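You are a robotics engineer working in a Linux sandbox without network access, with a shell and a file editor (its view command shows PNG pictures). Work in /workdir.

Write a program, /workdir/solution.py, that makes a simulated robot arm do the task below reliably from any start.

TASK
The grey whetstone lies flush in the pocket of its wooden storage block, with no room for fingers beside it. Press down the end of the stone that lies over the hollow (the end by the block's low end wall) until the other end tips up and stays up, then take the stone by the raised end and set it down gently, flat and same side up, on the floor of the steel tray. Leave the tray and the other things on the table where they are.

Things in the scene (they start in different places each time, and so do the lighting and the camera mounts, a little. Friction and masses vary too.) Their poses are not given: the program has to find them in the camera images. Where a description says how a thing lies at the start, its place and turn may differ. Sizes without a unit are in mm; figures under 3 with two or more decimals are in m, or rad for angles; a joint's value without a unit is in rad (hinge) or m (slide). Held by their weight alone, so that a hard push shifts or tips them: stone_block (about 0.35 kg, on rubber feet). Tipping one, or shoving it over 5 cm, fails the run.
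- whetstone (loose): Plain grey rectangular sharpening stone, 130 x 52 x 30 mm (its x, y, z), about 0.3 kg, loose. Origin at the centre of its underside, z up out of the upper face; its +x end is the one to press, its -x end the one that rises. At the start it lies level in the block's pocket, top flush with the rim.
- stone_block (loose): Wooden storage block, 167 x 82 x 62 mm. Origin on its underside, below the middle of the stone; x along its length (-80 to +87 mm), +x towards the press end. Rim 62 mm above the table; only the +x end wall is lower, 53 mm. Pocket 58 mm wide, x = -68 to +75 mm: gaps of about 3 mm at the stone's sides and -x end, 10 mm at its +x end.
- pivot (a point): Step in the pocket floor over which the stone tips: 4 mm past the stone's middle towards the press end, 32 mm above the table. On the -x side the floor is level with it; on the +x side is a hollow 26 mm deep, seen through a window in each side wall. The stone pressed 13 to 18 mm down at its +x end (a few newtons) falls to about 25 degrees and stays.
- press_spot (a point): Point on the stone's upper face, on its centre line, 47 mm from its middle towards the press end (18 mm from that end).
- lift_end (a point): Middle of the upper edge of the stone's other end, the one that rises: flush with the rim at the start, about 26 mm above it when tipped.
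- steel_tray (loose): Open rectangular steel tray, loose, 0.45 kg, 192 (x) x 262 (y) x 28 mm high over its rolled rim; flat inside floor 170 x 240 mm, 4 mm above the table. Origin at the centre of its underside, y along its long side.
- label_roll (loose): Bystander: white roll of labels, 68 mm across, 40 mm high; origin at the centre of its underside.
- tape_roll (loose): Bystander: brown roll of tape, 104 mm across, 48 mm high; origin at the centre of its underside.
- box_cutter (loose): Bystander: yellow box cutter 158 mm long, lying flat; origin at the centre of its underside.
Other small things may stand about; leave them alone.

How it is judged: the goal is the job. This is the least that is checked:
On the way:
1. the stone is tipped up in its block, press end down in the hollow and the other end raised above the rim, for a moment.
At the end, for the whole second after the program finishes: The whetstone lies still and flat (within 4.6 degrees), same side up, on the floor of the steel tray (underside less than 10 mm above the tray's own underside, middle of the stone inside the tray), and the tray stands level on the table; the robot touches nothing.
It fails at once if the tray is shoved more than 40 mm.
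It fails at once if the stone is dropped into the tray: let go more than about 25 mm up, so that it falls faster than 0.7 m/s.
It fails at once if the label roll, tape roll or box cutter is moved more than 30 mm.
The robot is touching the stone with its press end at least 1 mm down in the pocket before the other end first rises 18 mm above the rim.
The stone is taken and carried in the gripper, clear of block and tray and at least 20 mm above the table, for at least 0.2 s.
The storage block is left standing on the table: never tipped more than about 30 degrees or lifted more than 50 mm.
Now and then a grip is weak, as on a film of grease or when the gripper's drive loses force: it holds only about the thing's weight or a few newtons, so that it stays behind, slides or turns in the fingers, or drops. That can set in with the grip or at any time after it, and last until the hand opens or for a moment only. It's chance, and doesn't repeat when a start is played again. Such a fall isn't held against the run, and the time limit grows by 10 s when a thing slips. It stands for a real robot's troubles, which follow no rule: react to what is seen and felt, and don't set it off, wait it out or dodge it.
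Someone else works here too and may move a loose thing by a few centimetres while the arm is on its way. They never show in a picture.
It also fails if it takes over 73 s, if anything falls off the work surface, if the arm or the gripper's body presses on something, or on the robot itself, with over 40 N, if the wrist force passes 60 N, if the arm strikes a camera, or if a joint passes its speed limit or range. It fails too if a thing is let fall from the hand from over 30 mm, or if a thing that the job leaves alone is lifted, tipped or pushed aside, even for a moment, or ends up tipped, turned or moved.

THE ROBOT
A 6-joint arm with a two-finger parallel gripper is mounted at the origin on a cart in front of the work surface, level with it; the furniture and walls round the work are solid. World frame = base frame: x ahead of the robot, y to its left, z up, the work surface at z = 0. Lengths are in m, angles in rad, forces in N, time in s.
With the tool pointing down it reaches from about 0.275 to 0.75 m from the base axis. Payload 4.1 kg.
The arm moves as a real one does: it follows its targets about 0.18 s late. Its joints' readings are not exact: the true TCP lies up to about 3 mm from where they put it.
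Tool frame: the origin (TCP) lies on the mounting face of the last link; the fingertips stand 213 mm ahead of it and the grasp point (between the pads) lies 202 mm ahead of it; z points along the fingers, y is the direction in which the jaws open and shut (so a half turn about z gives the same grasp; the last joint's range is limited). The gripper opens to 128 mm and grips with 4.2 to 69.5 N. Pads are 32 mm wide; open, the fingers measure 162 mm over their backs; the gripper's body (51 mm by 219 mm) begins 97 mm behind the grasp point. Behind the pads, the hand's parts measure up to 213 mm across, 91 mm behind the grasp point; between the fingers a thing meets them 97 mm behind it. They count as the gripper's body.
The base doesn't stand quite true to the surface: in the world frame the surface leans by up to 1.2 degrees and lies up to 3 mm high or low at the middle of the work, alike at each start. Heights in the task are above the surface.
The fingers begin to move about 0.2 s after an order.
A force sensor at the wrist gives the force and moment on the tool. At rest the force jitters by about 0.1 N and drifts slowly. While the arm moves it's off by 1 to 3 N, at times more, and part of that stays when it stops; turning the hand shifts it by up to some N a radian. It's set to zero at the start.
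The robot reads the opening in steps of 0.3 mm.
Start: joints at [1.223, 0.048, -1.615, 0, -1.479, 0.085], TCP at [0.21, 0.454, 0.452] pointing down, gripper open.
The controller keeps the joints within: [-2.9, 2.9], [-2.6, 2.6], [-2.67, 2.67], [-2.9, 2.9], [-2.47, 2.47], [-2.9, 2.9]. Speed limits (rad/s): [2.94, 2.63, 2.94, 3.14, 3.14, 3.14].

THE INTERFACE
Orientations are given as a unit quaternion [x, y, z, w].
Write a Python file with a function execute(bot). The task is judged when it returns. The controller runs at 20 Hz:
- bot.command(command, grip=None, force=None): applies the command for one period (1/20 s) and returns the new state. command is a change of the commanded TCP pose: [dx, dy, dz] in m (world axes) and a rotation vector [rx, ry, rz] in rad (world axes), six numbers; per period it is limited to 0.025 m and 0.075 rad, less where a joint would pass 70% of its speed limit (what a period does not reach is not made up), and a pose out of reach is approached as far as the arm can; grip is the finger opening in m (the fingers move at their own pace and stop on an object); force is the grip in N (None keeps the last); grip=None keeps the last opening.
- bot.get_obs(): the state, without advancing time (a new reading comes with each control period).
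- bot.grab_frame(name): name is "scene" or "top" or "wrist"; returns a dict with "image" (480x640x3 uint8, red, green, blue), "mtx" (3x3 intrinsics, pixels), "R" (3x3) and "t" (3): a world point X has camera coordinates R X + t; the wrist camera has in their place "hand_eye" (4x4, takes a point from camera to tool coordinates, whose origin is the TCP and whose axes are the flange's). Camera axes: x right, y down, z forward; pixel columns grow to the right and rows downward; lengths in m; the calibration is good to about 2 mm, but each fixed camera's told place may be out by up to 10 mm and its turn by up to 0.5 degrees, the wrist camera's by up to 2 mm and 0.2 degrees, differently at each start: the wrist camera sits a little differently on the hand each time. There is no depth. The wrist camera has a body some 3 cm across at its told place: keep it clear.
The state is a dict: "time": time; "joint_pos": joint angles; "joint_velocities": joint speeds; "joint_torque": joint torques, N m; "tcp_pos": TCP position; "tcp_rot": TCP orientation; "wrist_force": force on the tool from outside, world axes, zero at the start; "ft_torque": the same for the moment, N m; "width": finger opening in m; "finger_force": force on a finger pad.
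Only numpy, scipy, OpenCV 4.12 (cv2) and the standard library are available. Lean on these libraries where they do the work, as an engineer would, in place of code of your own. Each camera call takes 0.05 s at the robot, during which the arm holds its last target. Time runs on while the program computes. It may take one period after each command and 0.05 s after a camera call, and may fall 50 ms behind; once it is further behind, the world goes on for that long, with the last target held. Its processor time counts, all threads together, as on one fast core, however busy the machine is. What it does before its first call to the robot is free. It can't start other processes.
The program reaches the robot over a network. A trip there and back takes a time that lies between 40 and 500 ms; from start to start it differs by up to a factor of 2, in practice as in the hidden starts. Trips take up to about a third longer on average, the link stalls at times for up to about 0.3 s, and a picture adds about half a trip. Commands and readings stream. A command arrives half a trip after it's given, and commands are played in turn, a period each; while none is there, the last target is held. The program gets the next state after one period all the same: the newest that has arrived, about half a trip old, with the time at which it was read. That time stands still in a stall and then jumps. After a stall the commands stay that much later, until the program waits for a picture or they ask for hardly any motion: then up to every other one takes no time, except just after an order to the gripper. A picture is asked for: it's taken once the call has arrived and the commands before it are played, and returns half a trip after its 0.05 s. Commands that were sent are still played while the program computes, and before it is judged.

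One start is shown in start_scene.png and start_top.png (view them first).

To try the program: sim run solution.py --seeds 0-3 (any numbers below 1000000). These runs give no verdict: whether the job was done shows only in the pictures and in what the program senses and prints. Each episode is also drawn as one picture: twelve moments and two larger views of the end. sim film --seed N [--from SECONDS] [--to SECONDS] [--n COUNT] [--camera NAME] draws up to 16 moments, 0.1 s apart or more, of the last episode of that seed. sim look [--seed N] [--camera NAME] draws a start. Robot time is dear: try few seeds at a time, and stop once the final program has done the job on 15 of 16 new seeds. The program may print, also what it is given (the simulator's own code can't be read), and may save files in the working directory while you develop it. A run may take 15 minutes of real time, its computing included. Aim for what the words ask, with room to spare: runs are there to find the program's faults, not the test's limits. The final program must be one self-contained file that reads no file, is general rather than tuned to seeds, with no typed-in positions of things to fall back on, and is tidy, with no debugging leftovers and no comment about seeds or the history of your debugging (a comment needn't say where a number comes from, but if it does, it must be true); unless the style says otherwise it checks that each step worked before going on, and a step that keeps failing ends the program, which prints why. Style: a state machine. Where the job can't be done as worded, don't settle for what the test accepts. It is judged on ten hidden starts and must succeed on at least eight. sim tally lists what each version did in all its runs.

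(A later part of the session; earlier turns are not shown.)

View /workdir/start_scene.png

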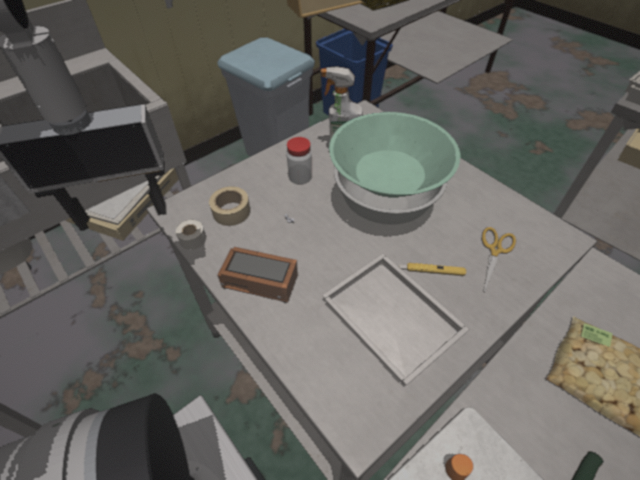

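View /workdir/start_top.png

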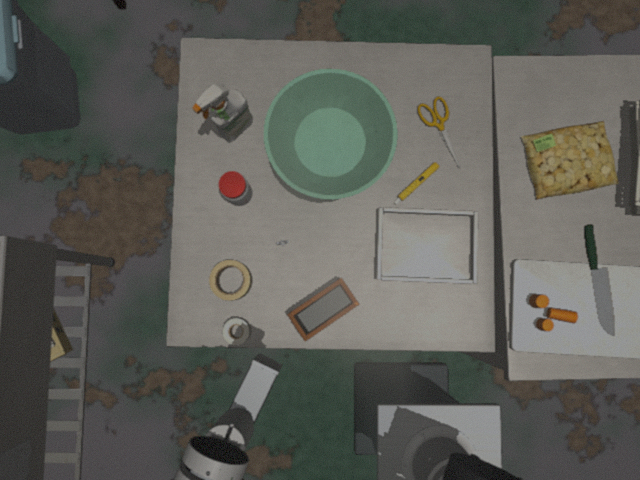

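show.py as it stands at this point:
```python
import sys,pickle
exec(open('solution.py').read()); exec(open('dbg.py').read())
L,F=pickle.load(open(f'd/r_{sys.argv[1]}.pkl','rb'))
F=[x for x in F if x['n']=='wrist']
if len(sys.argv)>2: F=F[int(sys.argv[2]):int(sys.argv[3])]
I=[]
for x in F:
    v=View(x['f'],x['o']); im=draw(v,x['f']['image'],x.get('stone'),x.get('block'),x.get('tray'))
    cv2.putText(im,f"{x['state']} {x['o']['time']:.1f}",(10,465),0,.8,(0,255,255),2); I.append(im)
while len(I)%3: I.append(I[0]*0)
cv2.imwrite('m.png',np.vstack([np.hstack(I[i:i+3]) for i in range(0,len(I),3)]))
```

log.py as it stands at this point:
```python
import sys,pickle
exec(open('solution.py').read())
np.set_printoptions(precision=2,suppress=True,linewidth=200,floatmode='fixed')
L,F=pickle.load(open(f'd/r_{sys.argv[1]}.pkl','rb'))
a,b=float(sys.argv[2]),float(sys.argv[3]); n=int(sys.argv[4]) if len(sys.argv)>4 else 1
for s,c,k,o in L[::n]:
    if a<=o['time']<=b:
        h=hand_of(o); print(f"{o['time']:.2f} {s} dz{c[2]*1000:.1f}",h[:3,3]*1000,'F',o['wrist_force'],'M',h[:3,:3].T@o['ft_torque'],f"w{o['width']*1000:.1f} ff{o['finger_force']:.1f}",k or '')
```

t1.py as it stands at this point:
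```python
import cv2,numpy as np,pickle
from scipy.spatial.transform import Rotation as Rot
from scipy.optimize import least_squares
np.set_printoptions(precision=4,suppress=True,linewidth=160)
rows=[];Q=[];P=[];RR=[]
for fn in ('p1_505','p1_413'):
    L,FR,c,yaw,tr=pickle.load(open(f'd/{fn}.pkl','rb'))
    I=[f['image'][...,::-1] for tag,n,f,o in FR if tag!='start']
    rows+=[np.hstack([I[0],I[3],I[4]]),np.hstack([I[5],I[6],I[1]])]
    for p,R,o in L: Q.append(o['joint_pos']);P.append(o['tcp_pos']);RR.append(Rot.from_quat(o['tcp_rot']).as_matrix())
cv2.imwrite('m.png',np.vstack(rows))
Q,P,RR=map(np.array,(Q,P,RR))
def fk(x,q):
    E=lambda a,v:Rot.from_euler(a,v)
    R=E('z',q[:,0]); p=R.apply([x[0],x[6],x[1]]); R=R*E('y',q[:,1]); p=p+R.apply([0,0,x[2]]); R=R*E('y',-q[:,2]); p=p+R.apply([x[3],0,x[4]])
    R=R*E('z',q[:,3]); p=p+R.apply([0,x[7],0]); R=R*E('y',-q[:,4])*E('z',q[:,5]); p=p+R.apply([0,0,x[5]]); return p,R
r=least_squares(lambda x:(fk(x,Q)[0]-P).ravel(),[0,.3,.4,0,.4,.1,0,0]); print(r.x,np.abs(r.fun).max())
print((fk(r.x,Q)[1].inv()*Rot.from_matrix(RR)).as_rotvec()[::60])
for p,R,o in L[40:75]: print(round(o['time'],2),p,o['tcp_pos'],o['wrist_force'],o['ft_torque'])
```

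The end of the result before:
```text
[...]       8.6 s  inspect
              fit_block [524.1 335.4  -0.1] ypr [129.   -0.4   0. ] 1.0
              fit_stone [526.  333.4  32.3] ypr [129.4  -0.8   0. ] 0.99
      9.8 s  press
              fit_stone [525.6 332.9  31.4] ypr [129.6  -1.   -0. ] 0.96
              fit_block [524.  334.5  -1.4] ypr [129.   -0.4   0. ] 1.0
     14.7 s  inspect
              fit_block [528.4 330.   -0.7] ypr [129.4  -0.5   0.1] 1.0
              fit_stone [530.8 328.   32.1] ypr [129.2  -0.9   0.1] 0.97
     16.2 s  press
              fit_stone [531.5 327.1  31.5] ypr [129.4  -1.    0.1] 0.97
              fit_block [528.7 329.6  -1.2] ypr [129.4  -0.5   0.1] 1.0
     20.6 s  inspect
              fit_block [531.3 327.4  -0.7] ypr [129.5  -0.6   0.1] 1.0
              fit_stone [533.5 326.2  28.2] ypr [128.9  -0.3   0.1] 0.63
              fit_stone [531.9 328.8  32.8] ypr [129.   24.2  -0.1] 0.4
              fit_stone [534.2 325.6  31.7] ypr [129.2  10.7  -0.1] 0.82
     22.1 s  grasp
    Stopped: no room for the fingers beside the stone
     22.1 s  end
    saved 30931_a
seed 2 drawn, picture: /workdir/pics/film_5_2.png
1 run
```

```bash
cd /workdir; python3 show.py 30931_a; python3 log.py 30931_a 6.5 8.8;  python3 log.py 30931_a 12 14.6; python3 log.py 30931_a 18 20.6
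```

View /workdir/m.png

```text
6.53 press dz-2.5 [492.44 374.41  74.07] F [ 0.10 -0.28  0.25] M [0.00 0.01 0.01] w0.6 ff0.0 
6.60 press dz-0.9 [492.56 374.51  73.94] F [-0.53 -0.62  0.20] M [-0.02 -0.00 -0.00] w0.6 ff0.0 
6.65 press dz0.0 [492.81 374.73  73.37] F [-0.33 -0.38  0.09] M [ 0.01 -0.01  0.01] w0.6 ff0.0 
6.69 press dz0.0 [492.99 374.89  72.35] F [-0.01 -0.18 -0.06] M [ 0.01  0.02 -0.00] w0.6 ff0.0 
6.75 press dz0.0 [492.94 374.84  70.04] F [0.88 0.23 0.20] M [ 0.02 -0.00 -0.01] w0.6 ff0.0 
6.81 press dz0.0 [492.47 374.44  67.22] F [1.10 0.00 0.61] M [-0.00 -0.01 -0.00] w0.6 ff0.0 
6.82 press dz0.0 [492.38 374.35  66.82] F [1.05 0.20 0.36] M [ 0.00 -0.00  0.00] w0.6 ff0.0 
6.87 press dz0.0 [491.85 373.90  64.79] F [-0.19  0.30  1.55] M [ 0.01 -0.21  0.01] w0.6 ff0.7 
6.96 press dz0.0 [491.44 373.64  63.14] F [-1.82  1.11  1.58] M [-0.17 -0.41  0.02] w0.6 ff1.0 
6.97 press dz0.0 [491.48 373.68  63.11] F [-1.85  0.49  1.31] M [-0.18 -0.31  0.03] w0.6 ff0.8 
7.03 press dz0.0 [491.60 373.76  63.11] F [-0.86  0.03  0.60] M [-0.13 -0.08  0.01] w0.6 ff0.3 
7.10 press dz0.0 [491.79 373.93  63.13] F [-0.66 -0.35  0.29] M [-0.05  0.01  0.01] w0.6 ff0.1 
7.15 press dz0.0 [491.87 373.99  63.21] F [-0.34 -0.21  0.48] M [-0.03  0.02  0.00] w0.6 ff0.1 
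7.19 press dz0.0 [491.93 374.04  63.31] F [-0.19 -0.35  0.37] M [-0.02  0.03 -0.01] w0.6 ff0.1 
7.24 press dz0.0 [491.99 374.07  63.46] F [-0.50 -0.49  0.46] M [-0.01  0.03 -0.00] w0.6 ff0.1 
7.28 press dz-0.6 [492.08 374.08  63.59] F [-0.82 -0.46  0.53] M [-0.03  0.04  0.00] w0.6 ff0.1 
7.36 press dz-0.6 [492.26 374.10  63.83] F [-0.72 -0.11  0.42] M [-0.04  0.04  0.02] w0.6 ff0.1 
7.41 press dz-0.6 [492.36 374.10  63.93] F [-0.75 -0.10  0.49] M [-0.05  0.02  0.01] w0.6 ff0.1 
7.46 press dz-0.6 [492.44 374.10  64.00] F [-0.60 -0.02  0.44] M [-0.06  0.02  0.01] w0.6 ff0.1 
7.50 press dz-0.6 [492.47 374.10  64.00] F [-0.96 -0.28  0.50] M [-0.11 -0.01 -0.00] w0.6 ff0.2 
7.55 press dz-0.6 [492.64 374.22  64.00] F [-0.76 -0.35  0.56] M [-0.10 -0.00 -0.00] w0.6 ff0.2 
7.60 press dz-0.6 [492.90 374.44  64.00] F [-0.73 -0.31  0.69] M [-0.08 -0.00  0.01] w0.6 ff0.2 
7.65 press dz-0.6 [493.14 374.65  63.92] F [-1.12 -0.44  0.75] M [-0.12 -0.04  0.01] w0.6 ff0.3 
7.70 press dz-0.6 [493.20 374.73  63.60] F [-2.51  1.10  2.01] M [-0.24 -0.47  0.05] w0.6 ff1.1 
7.75 press dz-0.6 [493.22 374.74  63.05] F [-2.15  1.17  1.75] M [-0.14 -0.47  0.05] w0.6 ff1.2 
7.80 press dz-0.6 [493.15 374.69  62.29] F [-2.42  1.51  2.44] M [-0.13 -0.51  0.04] w0.6 ff1.3 
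7.85 press dz-0.6 [493.00 374.56  61.42] F [-2.70  1.34  2.40] M [-0.12 -0.58  0.04] w0.6 ff1.4 
7.90 press dz-0.6 [492.84 374.52  60.54] F [-3.01  2.06  3.23] M [-0.01 -0.75  0.03] w0.6 ff1.9 
7.95 press dz-0.6 [492.69 374.61  59.75] F [-3.63  3.63  4.82] M [ 0.01 -1.14  0.02] w0.6 ff2.8 
7.99 press dz4.1 [492.60 374.66  59.18] F [-3.39  3.68  4.19] M [ 0.01 -1.04  0.01] w0.6 ff2.4 
8.04 press dz0.0 [492.57 374.64  58.56] F [-2.87  3.84  4.23] M [ 0.03 -1.04  0.01] w0.6 ff2.4 
8.09 press dz0.0 [492.54 374.60  57.95] F [-2.88  3.67  4.47] M [ 0.03 -0.99  0.02] w0.6 ff2.2 
8.13 press dz0.0 [492.50 374.57  57.43] F [-2.74  3.44  3.89] M [ 0.04 -0.97  0.03] w0.6 ff2.2 
8.19 press dz0.0 [492.38 374.45  56.78] F [-1.62  3.36  2.72] M [ 0.24 -0.87 -0.01] w0.6 ff1.9 
8.26 press dz1.2 [492.30 374.35  56.81] F [-0.83  2.66  1.60] M [ 0.27 -0.56 -0.02] w0.6 ff1.2 
8.30 press dz3.4 [492.17 374.01  57.07] F [-0.29  0.30  0.15] M [ 0.02 -0.01  0.00] w0.6 ff0.1 
8.36 press dz5.1 [492.17 373.63  57.62] F [-0.34 -0.53  0.18] M [-0.03  0.06 -0.01] w0.6 ff0.1 
8.41 press dz6.0 [492.35 373.76  58.13] F [ 0.27 -0.42  0.50] M [-0.03  0.03 -0.01] w0.6 ff0.1 
8.43 press dz6.0 [492.41 373.81  58.29] F [ 0.42 -0.60  0.32] M [-0.01  0.02 -0.02] w0.6 ff0.1 
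8.47 press dz5.1 [492.49 373.89  58.76] F [ 0.79 -0.55 -0.01] M [ 0.01  0.02 -0.01] w0.6 ff0.1 
8.56 press dz3.4 [492.06 373.51  60.99] F [-0.05 -0.38 -1.31] M [ 0.01 -0.00 -0.00] w0.6 ff0.0 
8.60 press dz1.2 [491.75 373.24  63.21] F [ 0.31 -0.49 -1.61] M [-0.01  0.01 -0.02] w0.6 ff0.0 
8.64 inspect dz1.3 [491.60 373.11  66.47] F [ 0.63 -1.23 -1.03] M [ 0.00 -0.02 -0.00] w0.6 ff0.0 {'grip': 0.128, 'force': 30}
8.68 inspect dz3.8 [491.72 373.21  70.71] F [ 0.00 -0.03 -0.77] M [-0.00 -0.01  0.00] w0.6 ff0.0 
8.74 inspect dz5.8 [492.36 373.77  77.70] F [ 0.91 -0.24 -1.04] M [-0.02 -0.00 -0.01] w0.6 ff0.0 
8.80 inspect dz7.2 [493.35 374.64  84.64] F [ 0.30 -0.66  1.30] M [-0.02 -0.01 -0.02] w0.6 ff0.0 
12.02 press dz0.0 [492.42 372.53  63.50] F [-4.51  3.32  6.96] M [-0.41 -1.27  0.09] w0.6 ff3.4 
12.04 press dz0.0 [492.41 372.53  63.49] F [-4.60  3.22  6.86] M [-0.39 -1.30  0.07] w0.6 ff3.3 
12.08 press dz0.0 [492.42 372.53  63.49] F [-4.59  3.28  7.04] M [-0.41 -1.31  0.08] w0.6 ff3.4 
12.17 press dz0.0 [492.42 372.54  63.49] F [-4.58  3.57  6.77] M [-0.40 -1.29  0.09] w0.6 ff3.4 
12.20 press dz0.0 [492.42 372.54  63.49] F [-4.70  3.41  6.89] M [-0.42 -1.29  0.08] w0.6 ff3.4 
12.26 press dz0.0 [492.42 372.54  63.49] F [-4.60  3.19  7.02] M [-0.41 -1.28  0.09] w0.6 ff3.4 
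12.32 press dz0.0 [492.42 372.54  63.50] F [-4.75  3.30  6.94] M [-0.41 -1.32  0.08] w0.6 ff3.4 
12.37 press dz0.0 [492.42 372.53  63.49] F [-4.67  3.32  6.77] M [-0.41 -1.30  0.08] w0.6 ff3.4 
12.40 press dz0.0 [492.42 372.54  63.49] F [-4.50  3.26  6.93] M [-0.42 -1.29  0.06] w0.6 ff3.4 
12.45 press dz0.0 [492.42 372.54  63.49] F [-4.53  3.31  6.74] M [-0.40 -1.29  0.10] w0.6 ff3.4 
12.51 press dz0.0 [492.42 372.53  63.49] F [-4.62  3.29  6.96] M [-0.42 -1.31  0.08] w0.6 ff3.4 
12.54 press dz0.0 [492.42 372.53  63.49] F [-4.63  3.39  7.00] M [-0.41 -1.30  0.08] w0.6 ff3.4 
12.60 press dz0.0 [492.42 372.54  63.50] F [-4.62  3.21  6.75] M [-0.41 -1.30  0.09] w0.6 ff3.4 
12.66 press dz0.0 [492.42 372.54  63.49] F [-4.59  3.35  6.92] M [-0.41 -1.29  0.09] w0.6 ff3.4 
12.72 press dz0.0 [492.42 372.54  63.50] F [-4.58  3.39  6.96] M [-0.43 -1.30  0.08] w0.6 ff3.4 
12.75 press dz0.0 [492.42 372.54  63.49] F [-4.51  3.37  6.80] M [-0.41 -1.31  0.08] w0.6 ff3.4 
12.81 press dz0.0 [492.42 372.54  63.49] F [-4.58  3.27  6.89] M [-0.42 -1.31  0.07] w0.6 ff3.4 
12.87 press dz0.0 [492.42 372.54  63.49] F [-4.61  3.46  7.11] M [-0.41 -1.31  0.09] w0.6 ff3.4 
12.91 press dz0.0 [492.42 372.54  63.49] F [-4.39  3.38  6.87] M [-0.42 -1.30  0.07] w0.6 ff3.4 
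12.97 press dz-0.6 [492.42 372.53  63.49] F [-4.52  3.27  7.00] M [-0.40 -1.29  0.07] w0.6 ff3.4 
13.01 press dz-0.6 [492.42 372.53  63.49] F [-4.48  3.43  6.82] M [-0.40 -1.31  0.07] w0.6 ff3.4 
13.07 press dz-0.6 [492.42 372.53  63.49] F [-4.50  3.25  6.69] M [-0.40 -1.29  0.07] w0.6 ff3.4 
13.11 press dz-0.6 [492.42 372.54  63.49] F [-4.39  3.20  7.00] M [-0.41 -1.28  0.09] w0.6 ff3.4 
13.17 press dz-0.6 [492.43 372.54  63.49] F [-4.35  3.03  7.13] M [-0.42 -1.24  0.09] w0.6 ff3.4 
13.22 press dz-0.6 [492.51 372.61  63.48] F [-4.63  2.43  6.28] M [-0.53 -1.14  0.10] w0.6 ff3.2 
13.26 press dz-0.6 [492.61 372.69  63.47] F [-4.65  2.48  6.36] M [-0.59 -1.08  0.10] w0.6 ff3.0 
13.30 press dz-0.6 [492.76 372.81  63.43] F [-5.00  2.55  6.81] M [-0.61 -1.13  0.10] w0.6 ff3.2 
13.37 press dz-0.6 [492.96 372.97  63.11] F [-4.03  2.17  5.71] M [-0.45 -1.02  0.08] w0.6 ff2.9 
13.41 press dz-0.6 [493.07 373.09  62.74] F [-4.59  2.72  5.96] M [-0.42 -1.17  0.09] w0.6 ff3.0 
13.47 press dz-0.6 [493.15 373.16  62.03] F [-4.14  3.03  5.49] M [-0.26 -1.13  0.08] w0.6 ff2.8 
13.53 press dz-0.6 [493.17 373.18  61.23] F [-3.60  3.29  4.95] M [-0.16 -1.08  0.07] w0.6 ff2.6 
13.55 press dz-0.6 [493.18 373.18  60.89] F [-3.70  3.22  4.42] M [-0.12 -1.04  0.05] w0.6 ff2.5 
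13.61 press dz-0.6 [493.18 373.17  60.08] F [-3.35  2.85  4.09] M [-0.08 -1.02  0.05] w0.6 ff2.3 
13.64 press dz-0.6 [493.16 373.16  59.61] F [-2.68  3.26  4.07] M [-0.05 -1.00  0.04] w0.6 ff2.3 
13.72 press dz-0.6 [493.10 373.09  58.53] F [-2.74  3.06  3.39] M [-0.00 -1.00  0.03] w0.6 ff2.1 
13.75 press dz-0.6 [493.07 373.03  58.05] F [-2.64  3.17  3.04] M [-0.01 -0.98  0.02] w0.6 ff2.1 
13.81 press dz-0.6 [493.05 372.87  57.23] F [-2.56  3.06  3.18] M [ 0.00 -0.95  0.00] w0.6 ff2.0 
13.88 press dz-0.6 [493.07 372.69  56.34] F [-2.68  3.06  2.61] M [-0.02 -0.98  0.01] w0.6 ff2.0 
13.92 press dz-0.6 [493.10 372.62  55.82] F [-2.12  3.02  2.74] M [-0.00 -0.91  0.01] w0.6 ff1.9 
13.96 press dz-0.6 [493.15 372.55  55.31] F [-2.40  3.32  2.63] M [ 0.01 -0.91  0.01] w0.6 ff1.8 
14.03 press dz-0.6 [493.26 372.39  54.52] F [-2.75  2.69  2.13] M [-0.00 -0.88  0.01] w0.6 ff1.7 
14.06 press dz3.7 [493.30 372.33  54.12] F [-2.44  2.59  2.30] M [-0.02 -0.87  0.00] w0.6 ff1.7 
14.11 press dz0.0 [493.34 372.29  53.53] F [-1.98  2.76  2.24] M [-0.00 -0.85  0.02] w0.6 ff1.7 
14.15 press dz0.0 [493.36 372.26  53.03] F [-2.12  2.76  2.17] M [-0.02 -0.87  0.01] w0.6 ff1.6 
14.21 press dz0.0 [493.38 372.23  52.34] F [-2.47  2.65  1.93] M [-0.01 -0.84 -0.00] w0.6 ff1.6 
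14.28 press dz0.0 [493.28 372.11  51.68] F [-1.95  2.75  0.93] M [ 0.12 -0.80 -0.01] w0.6 ff1.4 
14.30 press dz1.4 [493.30 372.09  51.67] F [-1.64  2.93  1.42] M [ 0.12 -0.78 -0.01] w0.6 ff1.4 
14.37 press dz4.0 [493.21 371.92  51.93] F [-0.61  2.20  0.91] M [ 0.20 -0.53 -0.02] w0.6 ff1.0 
14.42 press dz5.9 [493.14 371.62  52.40] F [-0.04  0.93  0.50] M [ 0.12 -0.24 -0.01] w0.6 ff0.5 
14.46 press dz7.0 [493.20 371.52  52.88] F [-0.08  0.38  0.16] M [ 0.06 -0.06 -0.01] w0.6 ff0.2 
14.49 press dz7.0 [493.26 371.51  53.25] F [ 0.30 -0.27  0.23] M [ 0.02  0.01 -0.01] w0.6 ff0.1 
14.54 press dz5.9 [493.26 371.52  53.82] F [-0.41 -0.23 -0.28] M [ 0.03  0.00 -0.01] w0.6 ff0.1 
18.03 press dz0.0 [496.93 367.34  64.10] F [-3.85  4.71  7.38] M [ 0.10 -1.43  0.03] w0.6 ff3.5 
18.07 press dz0.0 [496.77 367.58  63.70] F [-3.90  4.65  6.79] M [-0.06 -1.35  0.03] w0.6 ff3.4 
18.13 press dz0.0 [496.79 367.60  63.67] F [-4.45  4.42  7.36] M [-0.17 -1.39  0.04] w0.6 ff3.6 
18.19 press dz0.0 [496.79 367.61  63.66] F [-4.48  4.06  7.47] M [-0.25 -1.39  0.04] w0.6 ff3.7 
18.23 press dz0.0 [496.80 367.61  63.67] F [-4.74  4.08  7.64] M [-0.29 -1.39  0.08] w0.6 ff3.7 
18.27 press dz0.0 [496.80 367.61  63.66] F [-5.03  4.16  7.62] M [-0.30 -1.40  0.06] w0.6 ff3.7 
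18.32 press dz0.0 [496.81 367.62  63.66] F [-4.90  4.07  7.78] M [-0.32 -1.39  0.05] w0.6 ff3.7 
18.39 press dz0.0 [496.81 367.62  63.67] F [-4.97  4.25  7.53] M [-0.34 -1.40  0.07] w0.6 ff3.7 
18.43 press dz0.0 [496.81 367.62  63.66] F [-5.10  3.99  7.69] M [-0.33 -1.41  0.06] w0.6 ff3.7 
18.48 press dz0.0 [496.81 367.62  63.66] F [-4.91  4.05  7.67] M [-0.35 -1.38  0.05] w0.6 ff3.7 
18.53 press dz0.0 [496.81 367.62  63.66] F [-4.94  3.96  7.62] M [-0.33 -1.40  0.06] w0.6 ff3.7 
18.57 press dz0.0 [496.81 367.62  63.66] F [-4.96  4.04  7.71] M [-0.34 -1.41  0.06] w0.6 ff3.7 
18.61 press dz0.0 [496.81 367.62  63.66] F [-5.01  3.98  7.65] M [-0.34 -1.41  0.05] w0.6 ff3.7 
18.68 press dz0.0 [496.81 367.62  63.66] F [-4.85  3.98  7.52] M [-0.33 -1.40  0.05] w0.6 ff3.7 
18.73 press dz0.0 [496.81 367.62  63.66] F [-4.86  4.08  7.63] M [-0.36 -1.39  0.06] w0.6 ff3.7 
18.77 press dz0.0 [496.81 367.62  63.66] F [-4.73  3.94  7.74] M [-0.33 -1.40  0.06] w0.6 ff3.7 
18.84 press dz0.0 [496.81 367.62  63.66] F [-4.81  4.00  7.61] M [-0.36 -1.41  0.06] w0.6 ff3.7 
18.88 press dz0.0 [496.81 367.62  63.66] F [-4.89  4.04  7.66] M [-0.35 -1.39  0.06] w0.6 ff3.7 
18.93 press dz0.0 [496.81 367.62  63.67] F [-4.91  3.90  7.85] M [-0.34 -1.41  0.06] w0.6 ff3.7 
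18.97 press dz0.0 [496.81 367.62  63.66] F [-4.84  4.19  7.70] M [-0.34 -1.41  0.07] w0.6 ff3.7 
18.97 press dz0.0 [496.81 367.62  63.66] F [-4.84  4.19  7.70] M [-0.34 -1.41  0.07] w0.6 ff3.7 
18.97 press dz0.0 [496.81 367.62  63.66] F [-4.84  4.19  7.70] M [-0.34 -1.41  0.07] w0.6 ff3.7 
18.97 press dz0.0 [496.81 367.62  63.66] F [-4.84  4.19  7.70] M [-0.34 -1.41  0.07] w0.6 ff3.7 
19.18 press dz0.0 [496.81 367.62  63.66] F [-4.96  4.10  7.66] M [-0.33 -1.40  0.07] w0.6 ff3.7 
19.23 press dz-0.6 [496.81 367.62  63.66] F [-4.84  4.00  7.70] M [-0.33 -1.39  0.08] w0.6 ff3.7 
19.28 press dz-0.6 [496.81 367.62  63.66] F [-5.12  4.21  7.66] M [-0.32 -1.39  0.05] w0.6 ff3.7 
19.34 press dz-0.6 [496.81 367.62  63.66] F [-4.82  3.93  7.71] M [-0.33 -1.39  0.05] w0.6 ff3.7 
19.38 press dz-0.6 [496.81 367.62  63.66] F [-4.92  4.06  7.62] M [-0.35 -1.39  0.06] w0.6 ff3.7 
19.42 press dz-0.6 [496.84 367.64  63.66] F [-5.29  3.61  7.58] M [-0.45 -1.37  0.07] w0.6 ff3.8 
19.48 press dz-0.6 [496.91 367.69  63.65] F [-5.93  2.96  7.66] M [-0.69 -1.30  0.10] w0.6 ff3.8 
19.51 press dz-0.6 [496.93 367.72  63.64] F [-5.98  2.63  7.88] M [-0.77 -1.28  0.11] w0.6 ff3.9 
19.58 press dz-0.6 [497.10 367.83  63.48] F [-5.49  1.94  6.73] M [-0.70 -1.06  0.10] w0.6 ff3.3 
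19.63 press dz-0.6 [497.24 367.96  63.10] F [-4.72  2.09  6.03] M [-0.53 -1.06  0.10] w0.6 ff2.9 
19.68 press dz-0.6 [497.35 368.06  62.54] F [-4.57  2.68  5.67] M [-0.39 -1.13  0.09] w0.6 ff2.9 
19.73 press dz-0.6 [497.41 368.11  62.01] F [-4.19  2.64  5.53] M [-0.29 -1.10  0.07] w0.6 ff2.8 
19.77 press dz-0.6 [497.45 368.13  61.45] F [-3.44  3.19  5.08] M [-0.20 -1.07  0.06] w0.6 ff2.6 
19.82 press dz-0.6 [497.48 368.15  60.78] F [-3.35  3.10  4.57] M [-0.13 -1.05  0.04] w0.6 ff2.5 
19.88 press dz-0.6 [497.48 368.16  59.88] F [-3.73  3.36  4.20] M [-0.09 -1.01  0.04] w0.6 ff2.3 
19.93 press dz-0.6 [497.46 368.14  59.30] F [-3.40  3.44  3.53] M [-0.07 -1.00  0.06] w0.6 ff2.2 
19.97 press dz-0.6 [497.43 368.11  58.71] F [-2.95  3.48  3.02] M [-0.05 -0.99  0.03] w0.6 ff2.2 
20.00 press dz4.1 [497.40 368.06  58.24] F [-3.02  3.09  3.18] M [-0.04 -1.00  0.03] w0.6 ff2.1 
20.09 press dz0.0 [497.48 367.75  57.01] F [-3.15  3.06  2.92] M [-0.04 -0.93  0.01] w0.6 ff2.0 
20.12 press dz0.0 [497.52 367.64  56.58] F [-3.05  2.84  2.62] M [-0.05 -0.95  0.02] w0.6 ff1.9 
20.18 press dz0.0 [497.57 367.47  55.95] F [-2.98  2.92  2.50] M [-0.04 -0.93  0.01] w0.6 ff1.9 
20.23 press dz0.0 [497.53 367.28  55.49] F [-2.57  3.10  1.68] M [ 0.01 -0.84 -0.00] w0.6 ff1.7 
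20.29 press dz1.2 [497.50 367.14  55.64] F [-2.01  2.62  1.56] M [ 0.22 -0.73 -0.01] w0.6 ff1.5 
20.34 press dz3.5 [497.53 366.80  56.11] F [-0.20 -0.63 -0.40] M [ 0.03 -0.01 -0.01] w0.6 ff0.0 
20.38 press dz5.3 [497.62 366.58  56.63] F [-0.35 -0.46 -0.38] M [-0.00  0.01 -0.01] w0.6 ff0.0 
20.43 press dz6.2 [497.73 366.66  57.14] F [-0.37 -0.40  0.26] M [-0.00  0.02 -0.01] w0.6 ff0.1 
20.48 press dz6.2 [497.89 366.79  57.83] F [ 0.07  0.15 -0.17] M [ 0.01  0.01 -0.02] w0.6 ff0.0 
20.52 press dz5.3 [497.81 366.75  58.48] F [-0.42 -0.14 -1.06] M [ 0.03 -0.01 -0.01] w0.6 ff0.0 
20.58 press dz3.5 [497.36 366.44  60.20] F [-0.11 -0.11 -1.67] M [ 0.02  0.00 -0.01] w0.6 ff0.0
```

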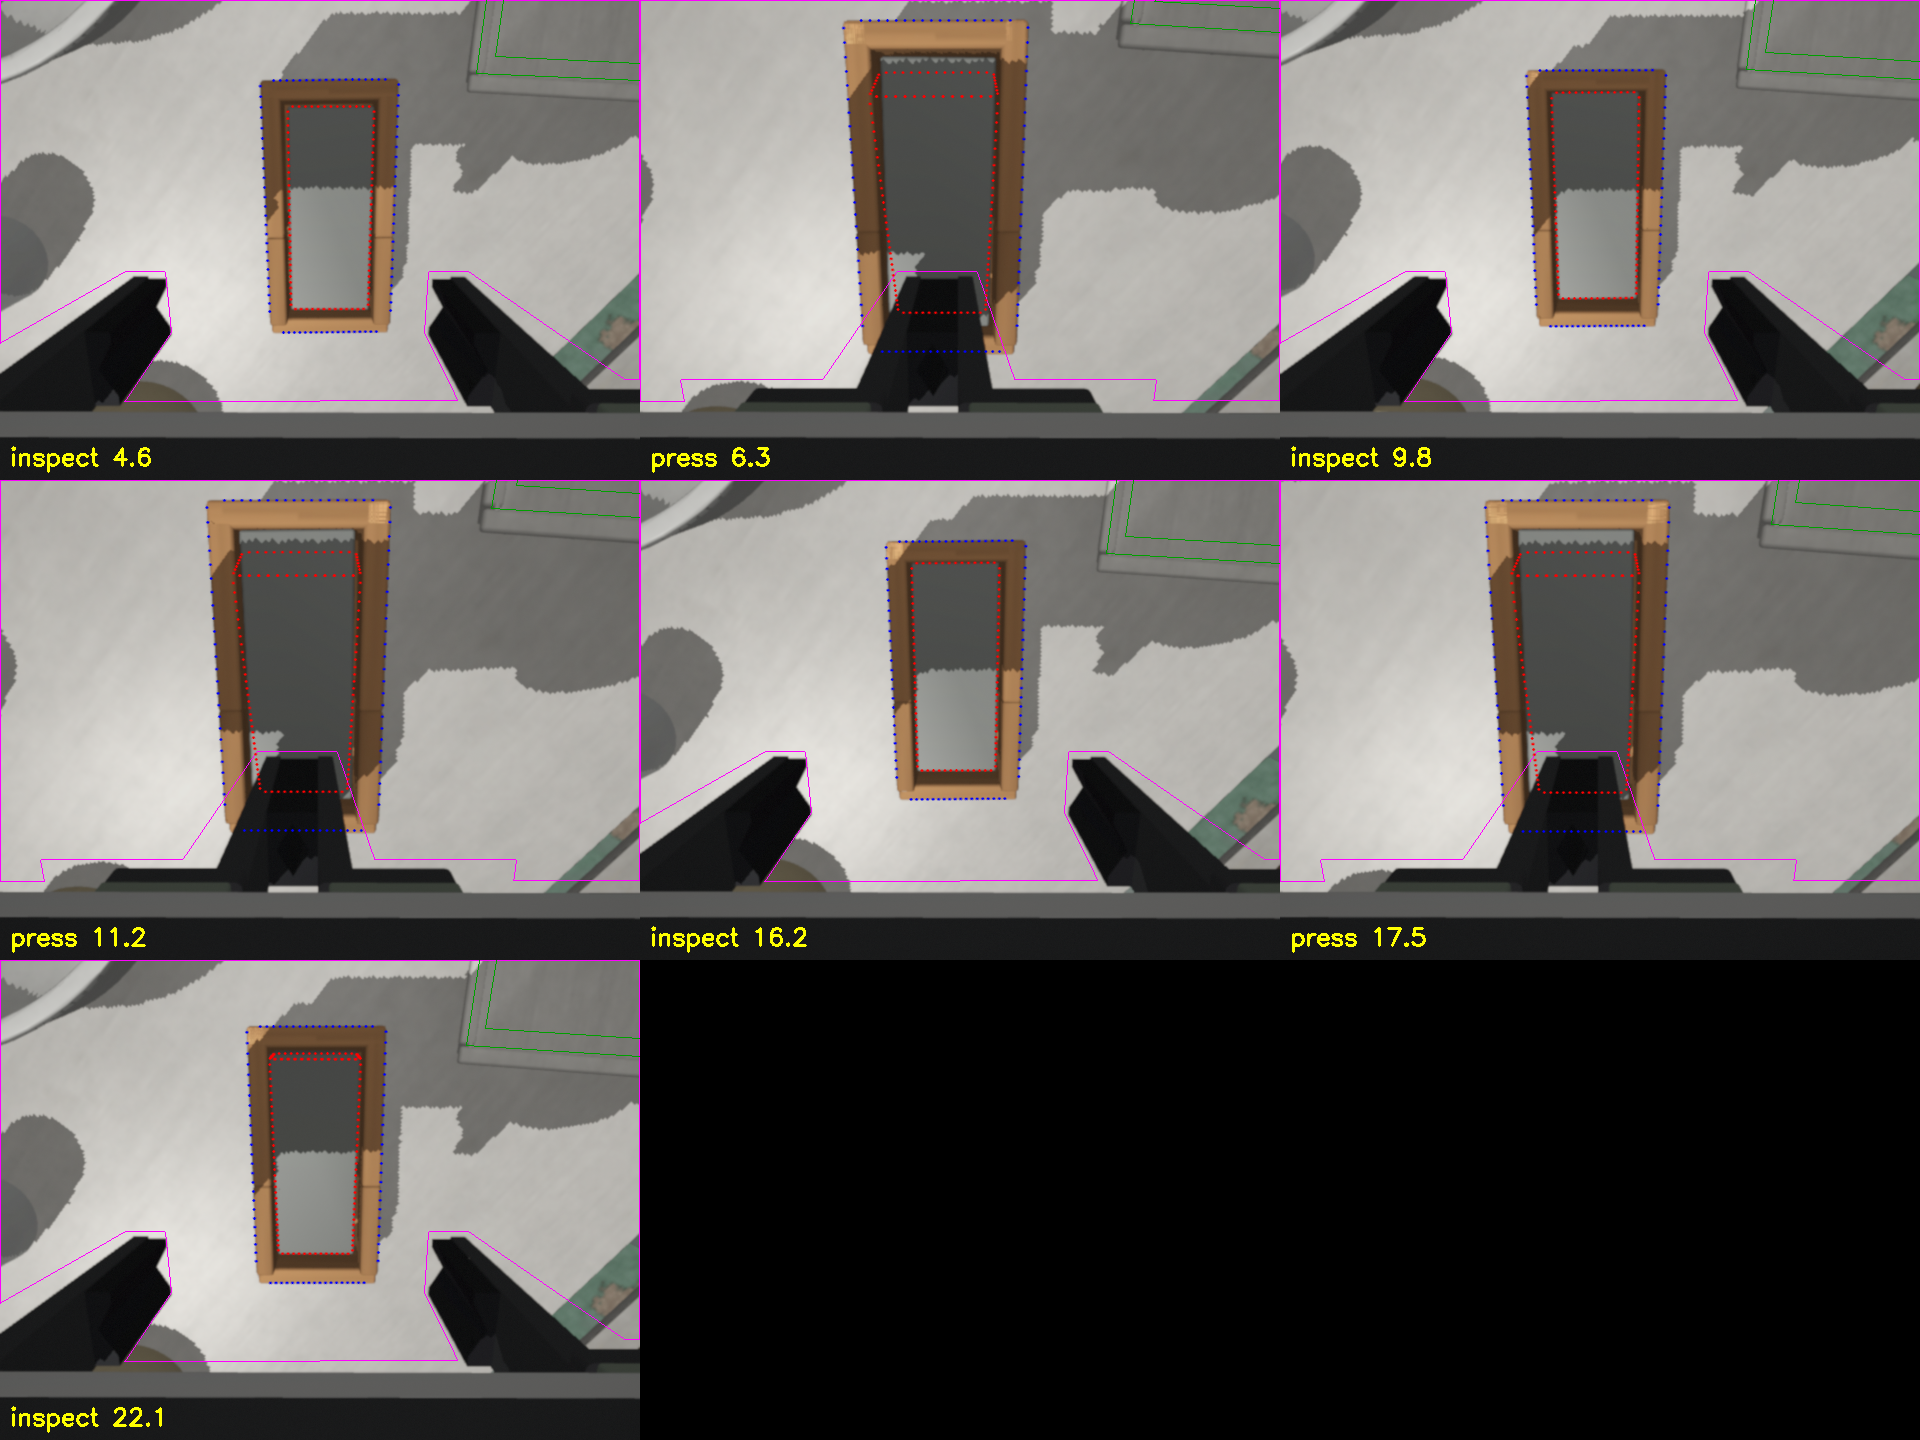

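```bash
cd /workdir; cat > t4.py <<'E'
exec(open('solution.py').read())
import pickle
np.set_printoptions(precision=2,suppress=True)
D=[]
o,F=pickle.load(open('d/p0.pkl','rb')); o=dict(o,width=.128436); D.append((F['wrist'],o))
for fn in ('p1_505','p1_413'):
    FR=pickle.load(open(f'd/{fn}.pkl','rb'))[1]; D+= [(f,o) for t,n,f,o in FR if t=='view' and n=='wrist']
F=pickle.load(open('d/r_30931_a.pkl','rb'))[1]; D+=[(F[2]['f'],F[2]['o'])]
R=[]
for f,o in D:
    v=View(f,o); w=o['width']; print(w,f['hand_eye'][:3,3]*1000,f['mtx'][[0,0,1],[0,2,2]]); row=[]
    for s,c0 in((-1,120),(1,410)):
        im=cv2.resize(f['image'][262:350,c0:c0+70,::-1],None,fx=6,fy=6,interpolation=cv2.INTER_CUBIC)
        im=(255*(im/255.)**.6).astype(np.uint8)
        for u in v.project(apply(v.hand,grid((.016,-.016),(s*w/2,s*(w/2+.017)),(0,-.022)))):
            cv2.circle(im,(int((u[0]-c0+.5)*6),int((u[1]-262+.5)*6)),3,(0,0,255),-1)
        row.append(im)
    R.append(np.hstack(row))
cv2.imwrite('m.png',np.vstack([np.hstack(R[:2]),np.hstack(R[2:])]))
E
python3 t4.py
```

View /workdir/m.png

```text
0.128436 [80.67  9.97 19.7 ] [423.45 317.26 246.26]
0.128436 [80.67  9.97 19.71] [423.45 317.26 246.26]
0.128436 [80.67  9.97 19.7 ] [423.45 317.26 246.26]
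0.12788 [80.68  9.97 19.71] [423.45 317.26 246.26]
```

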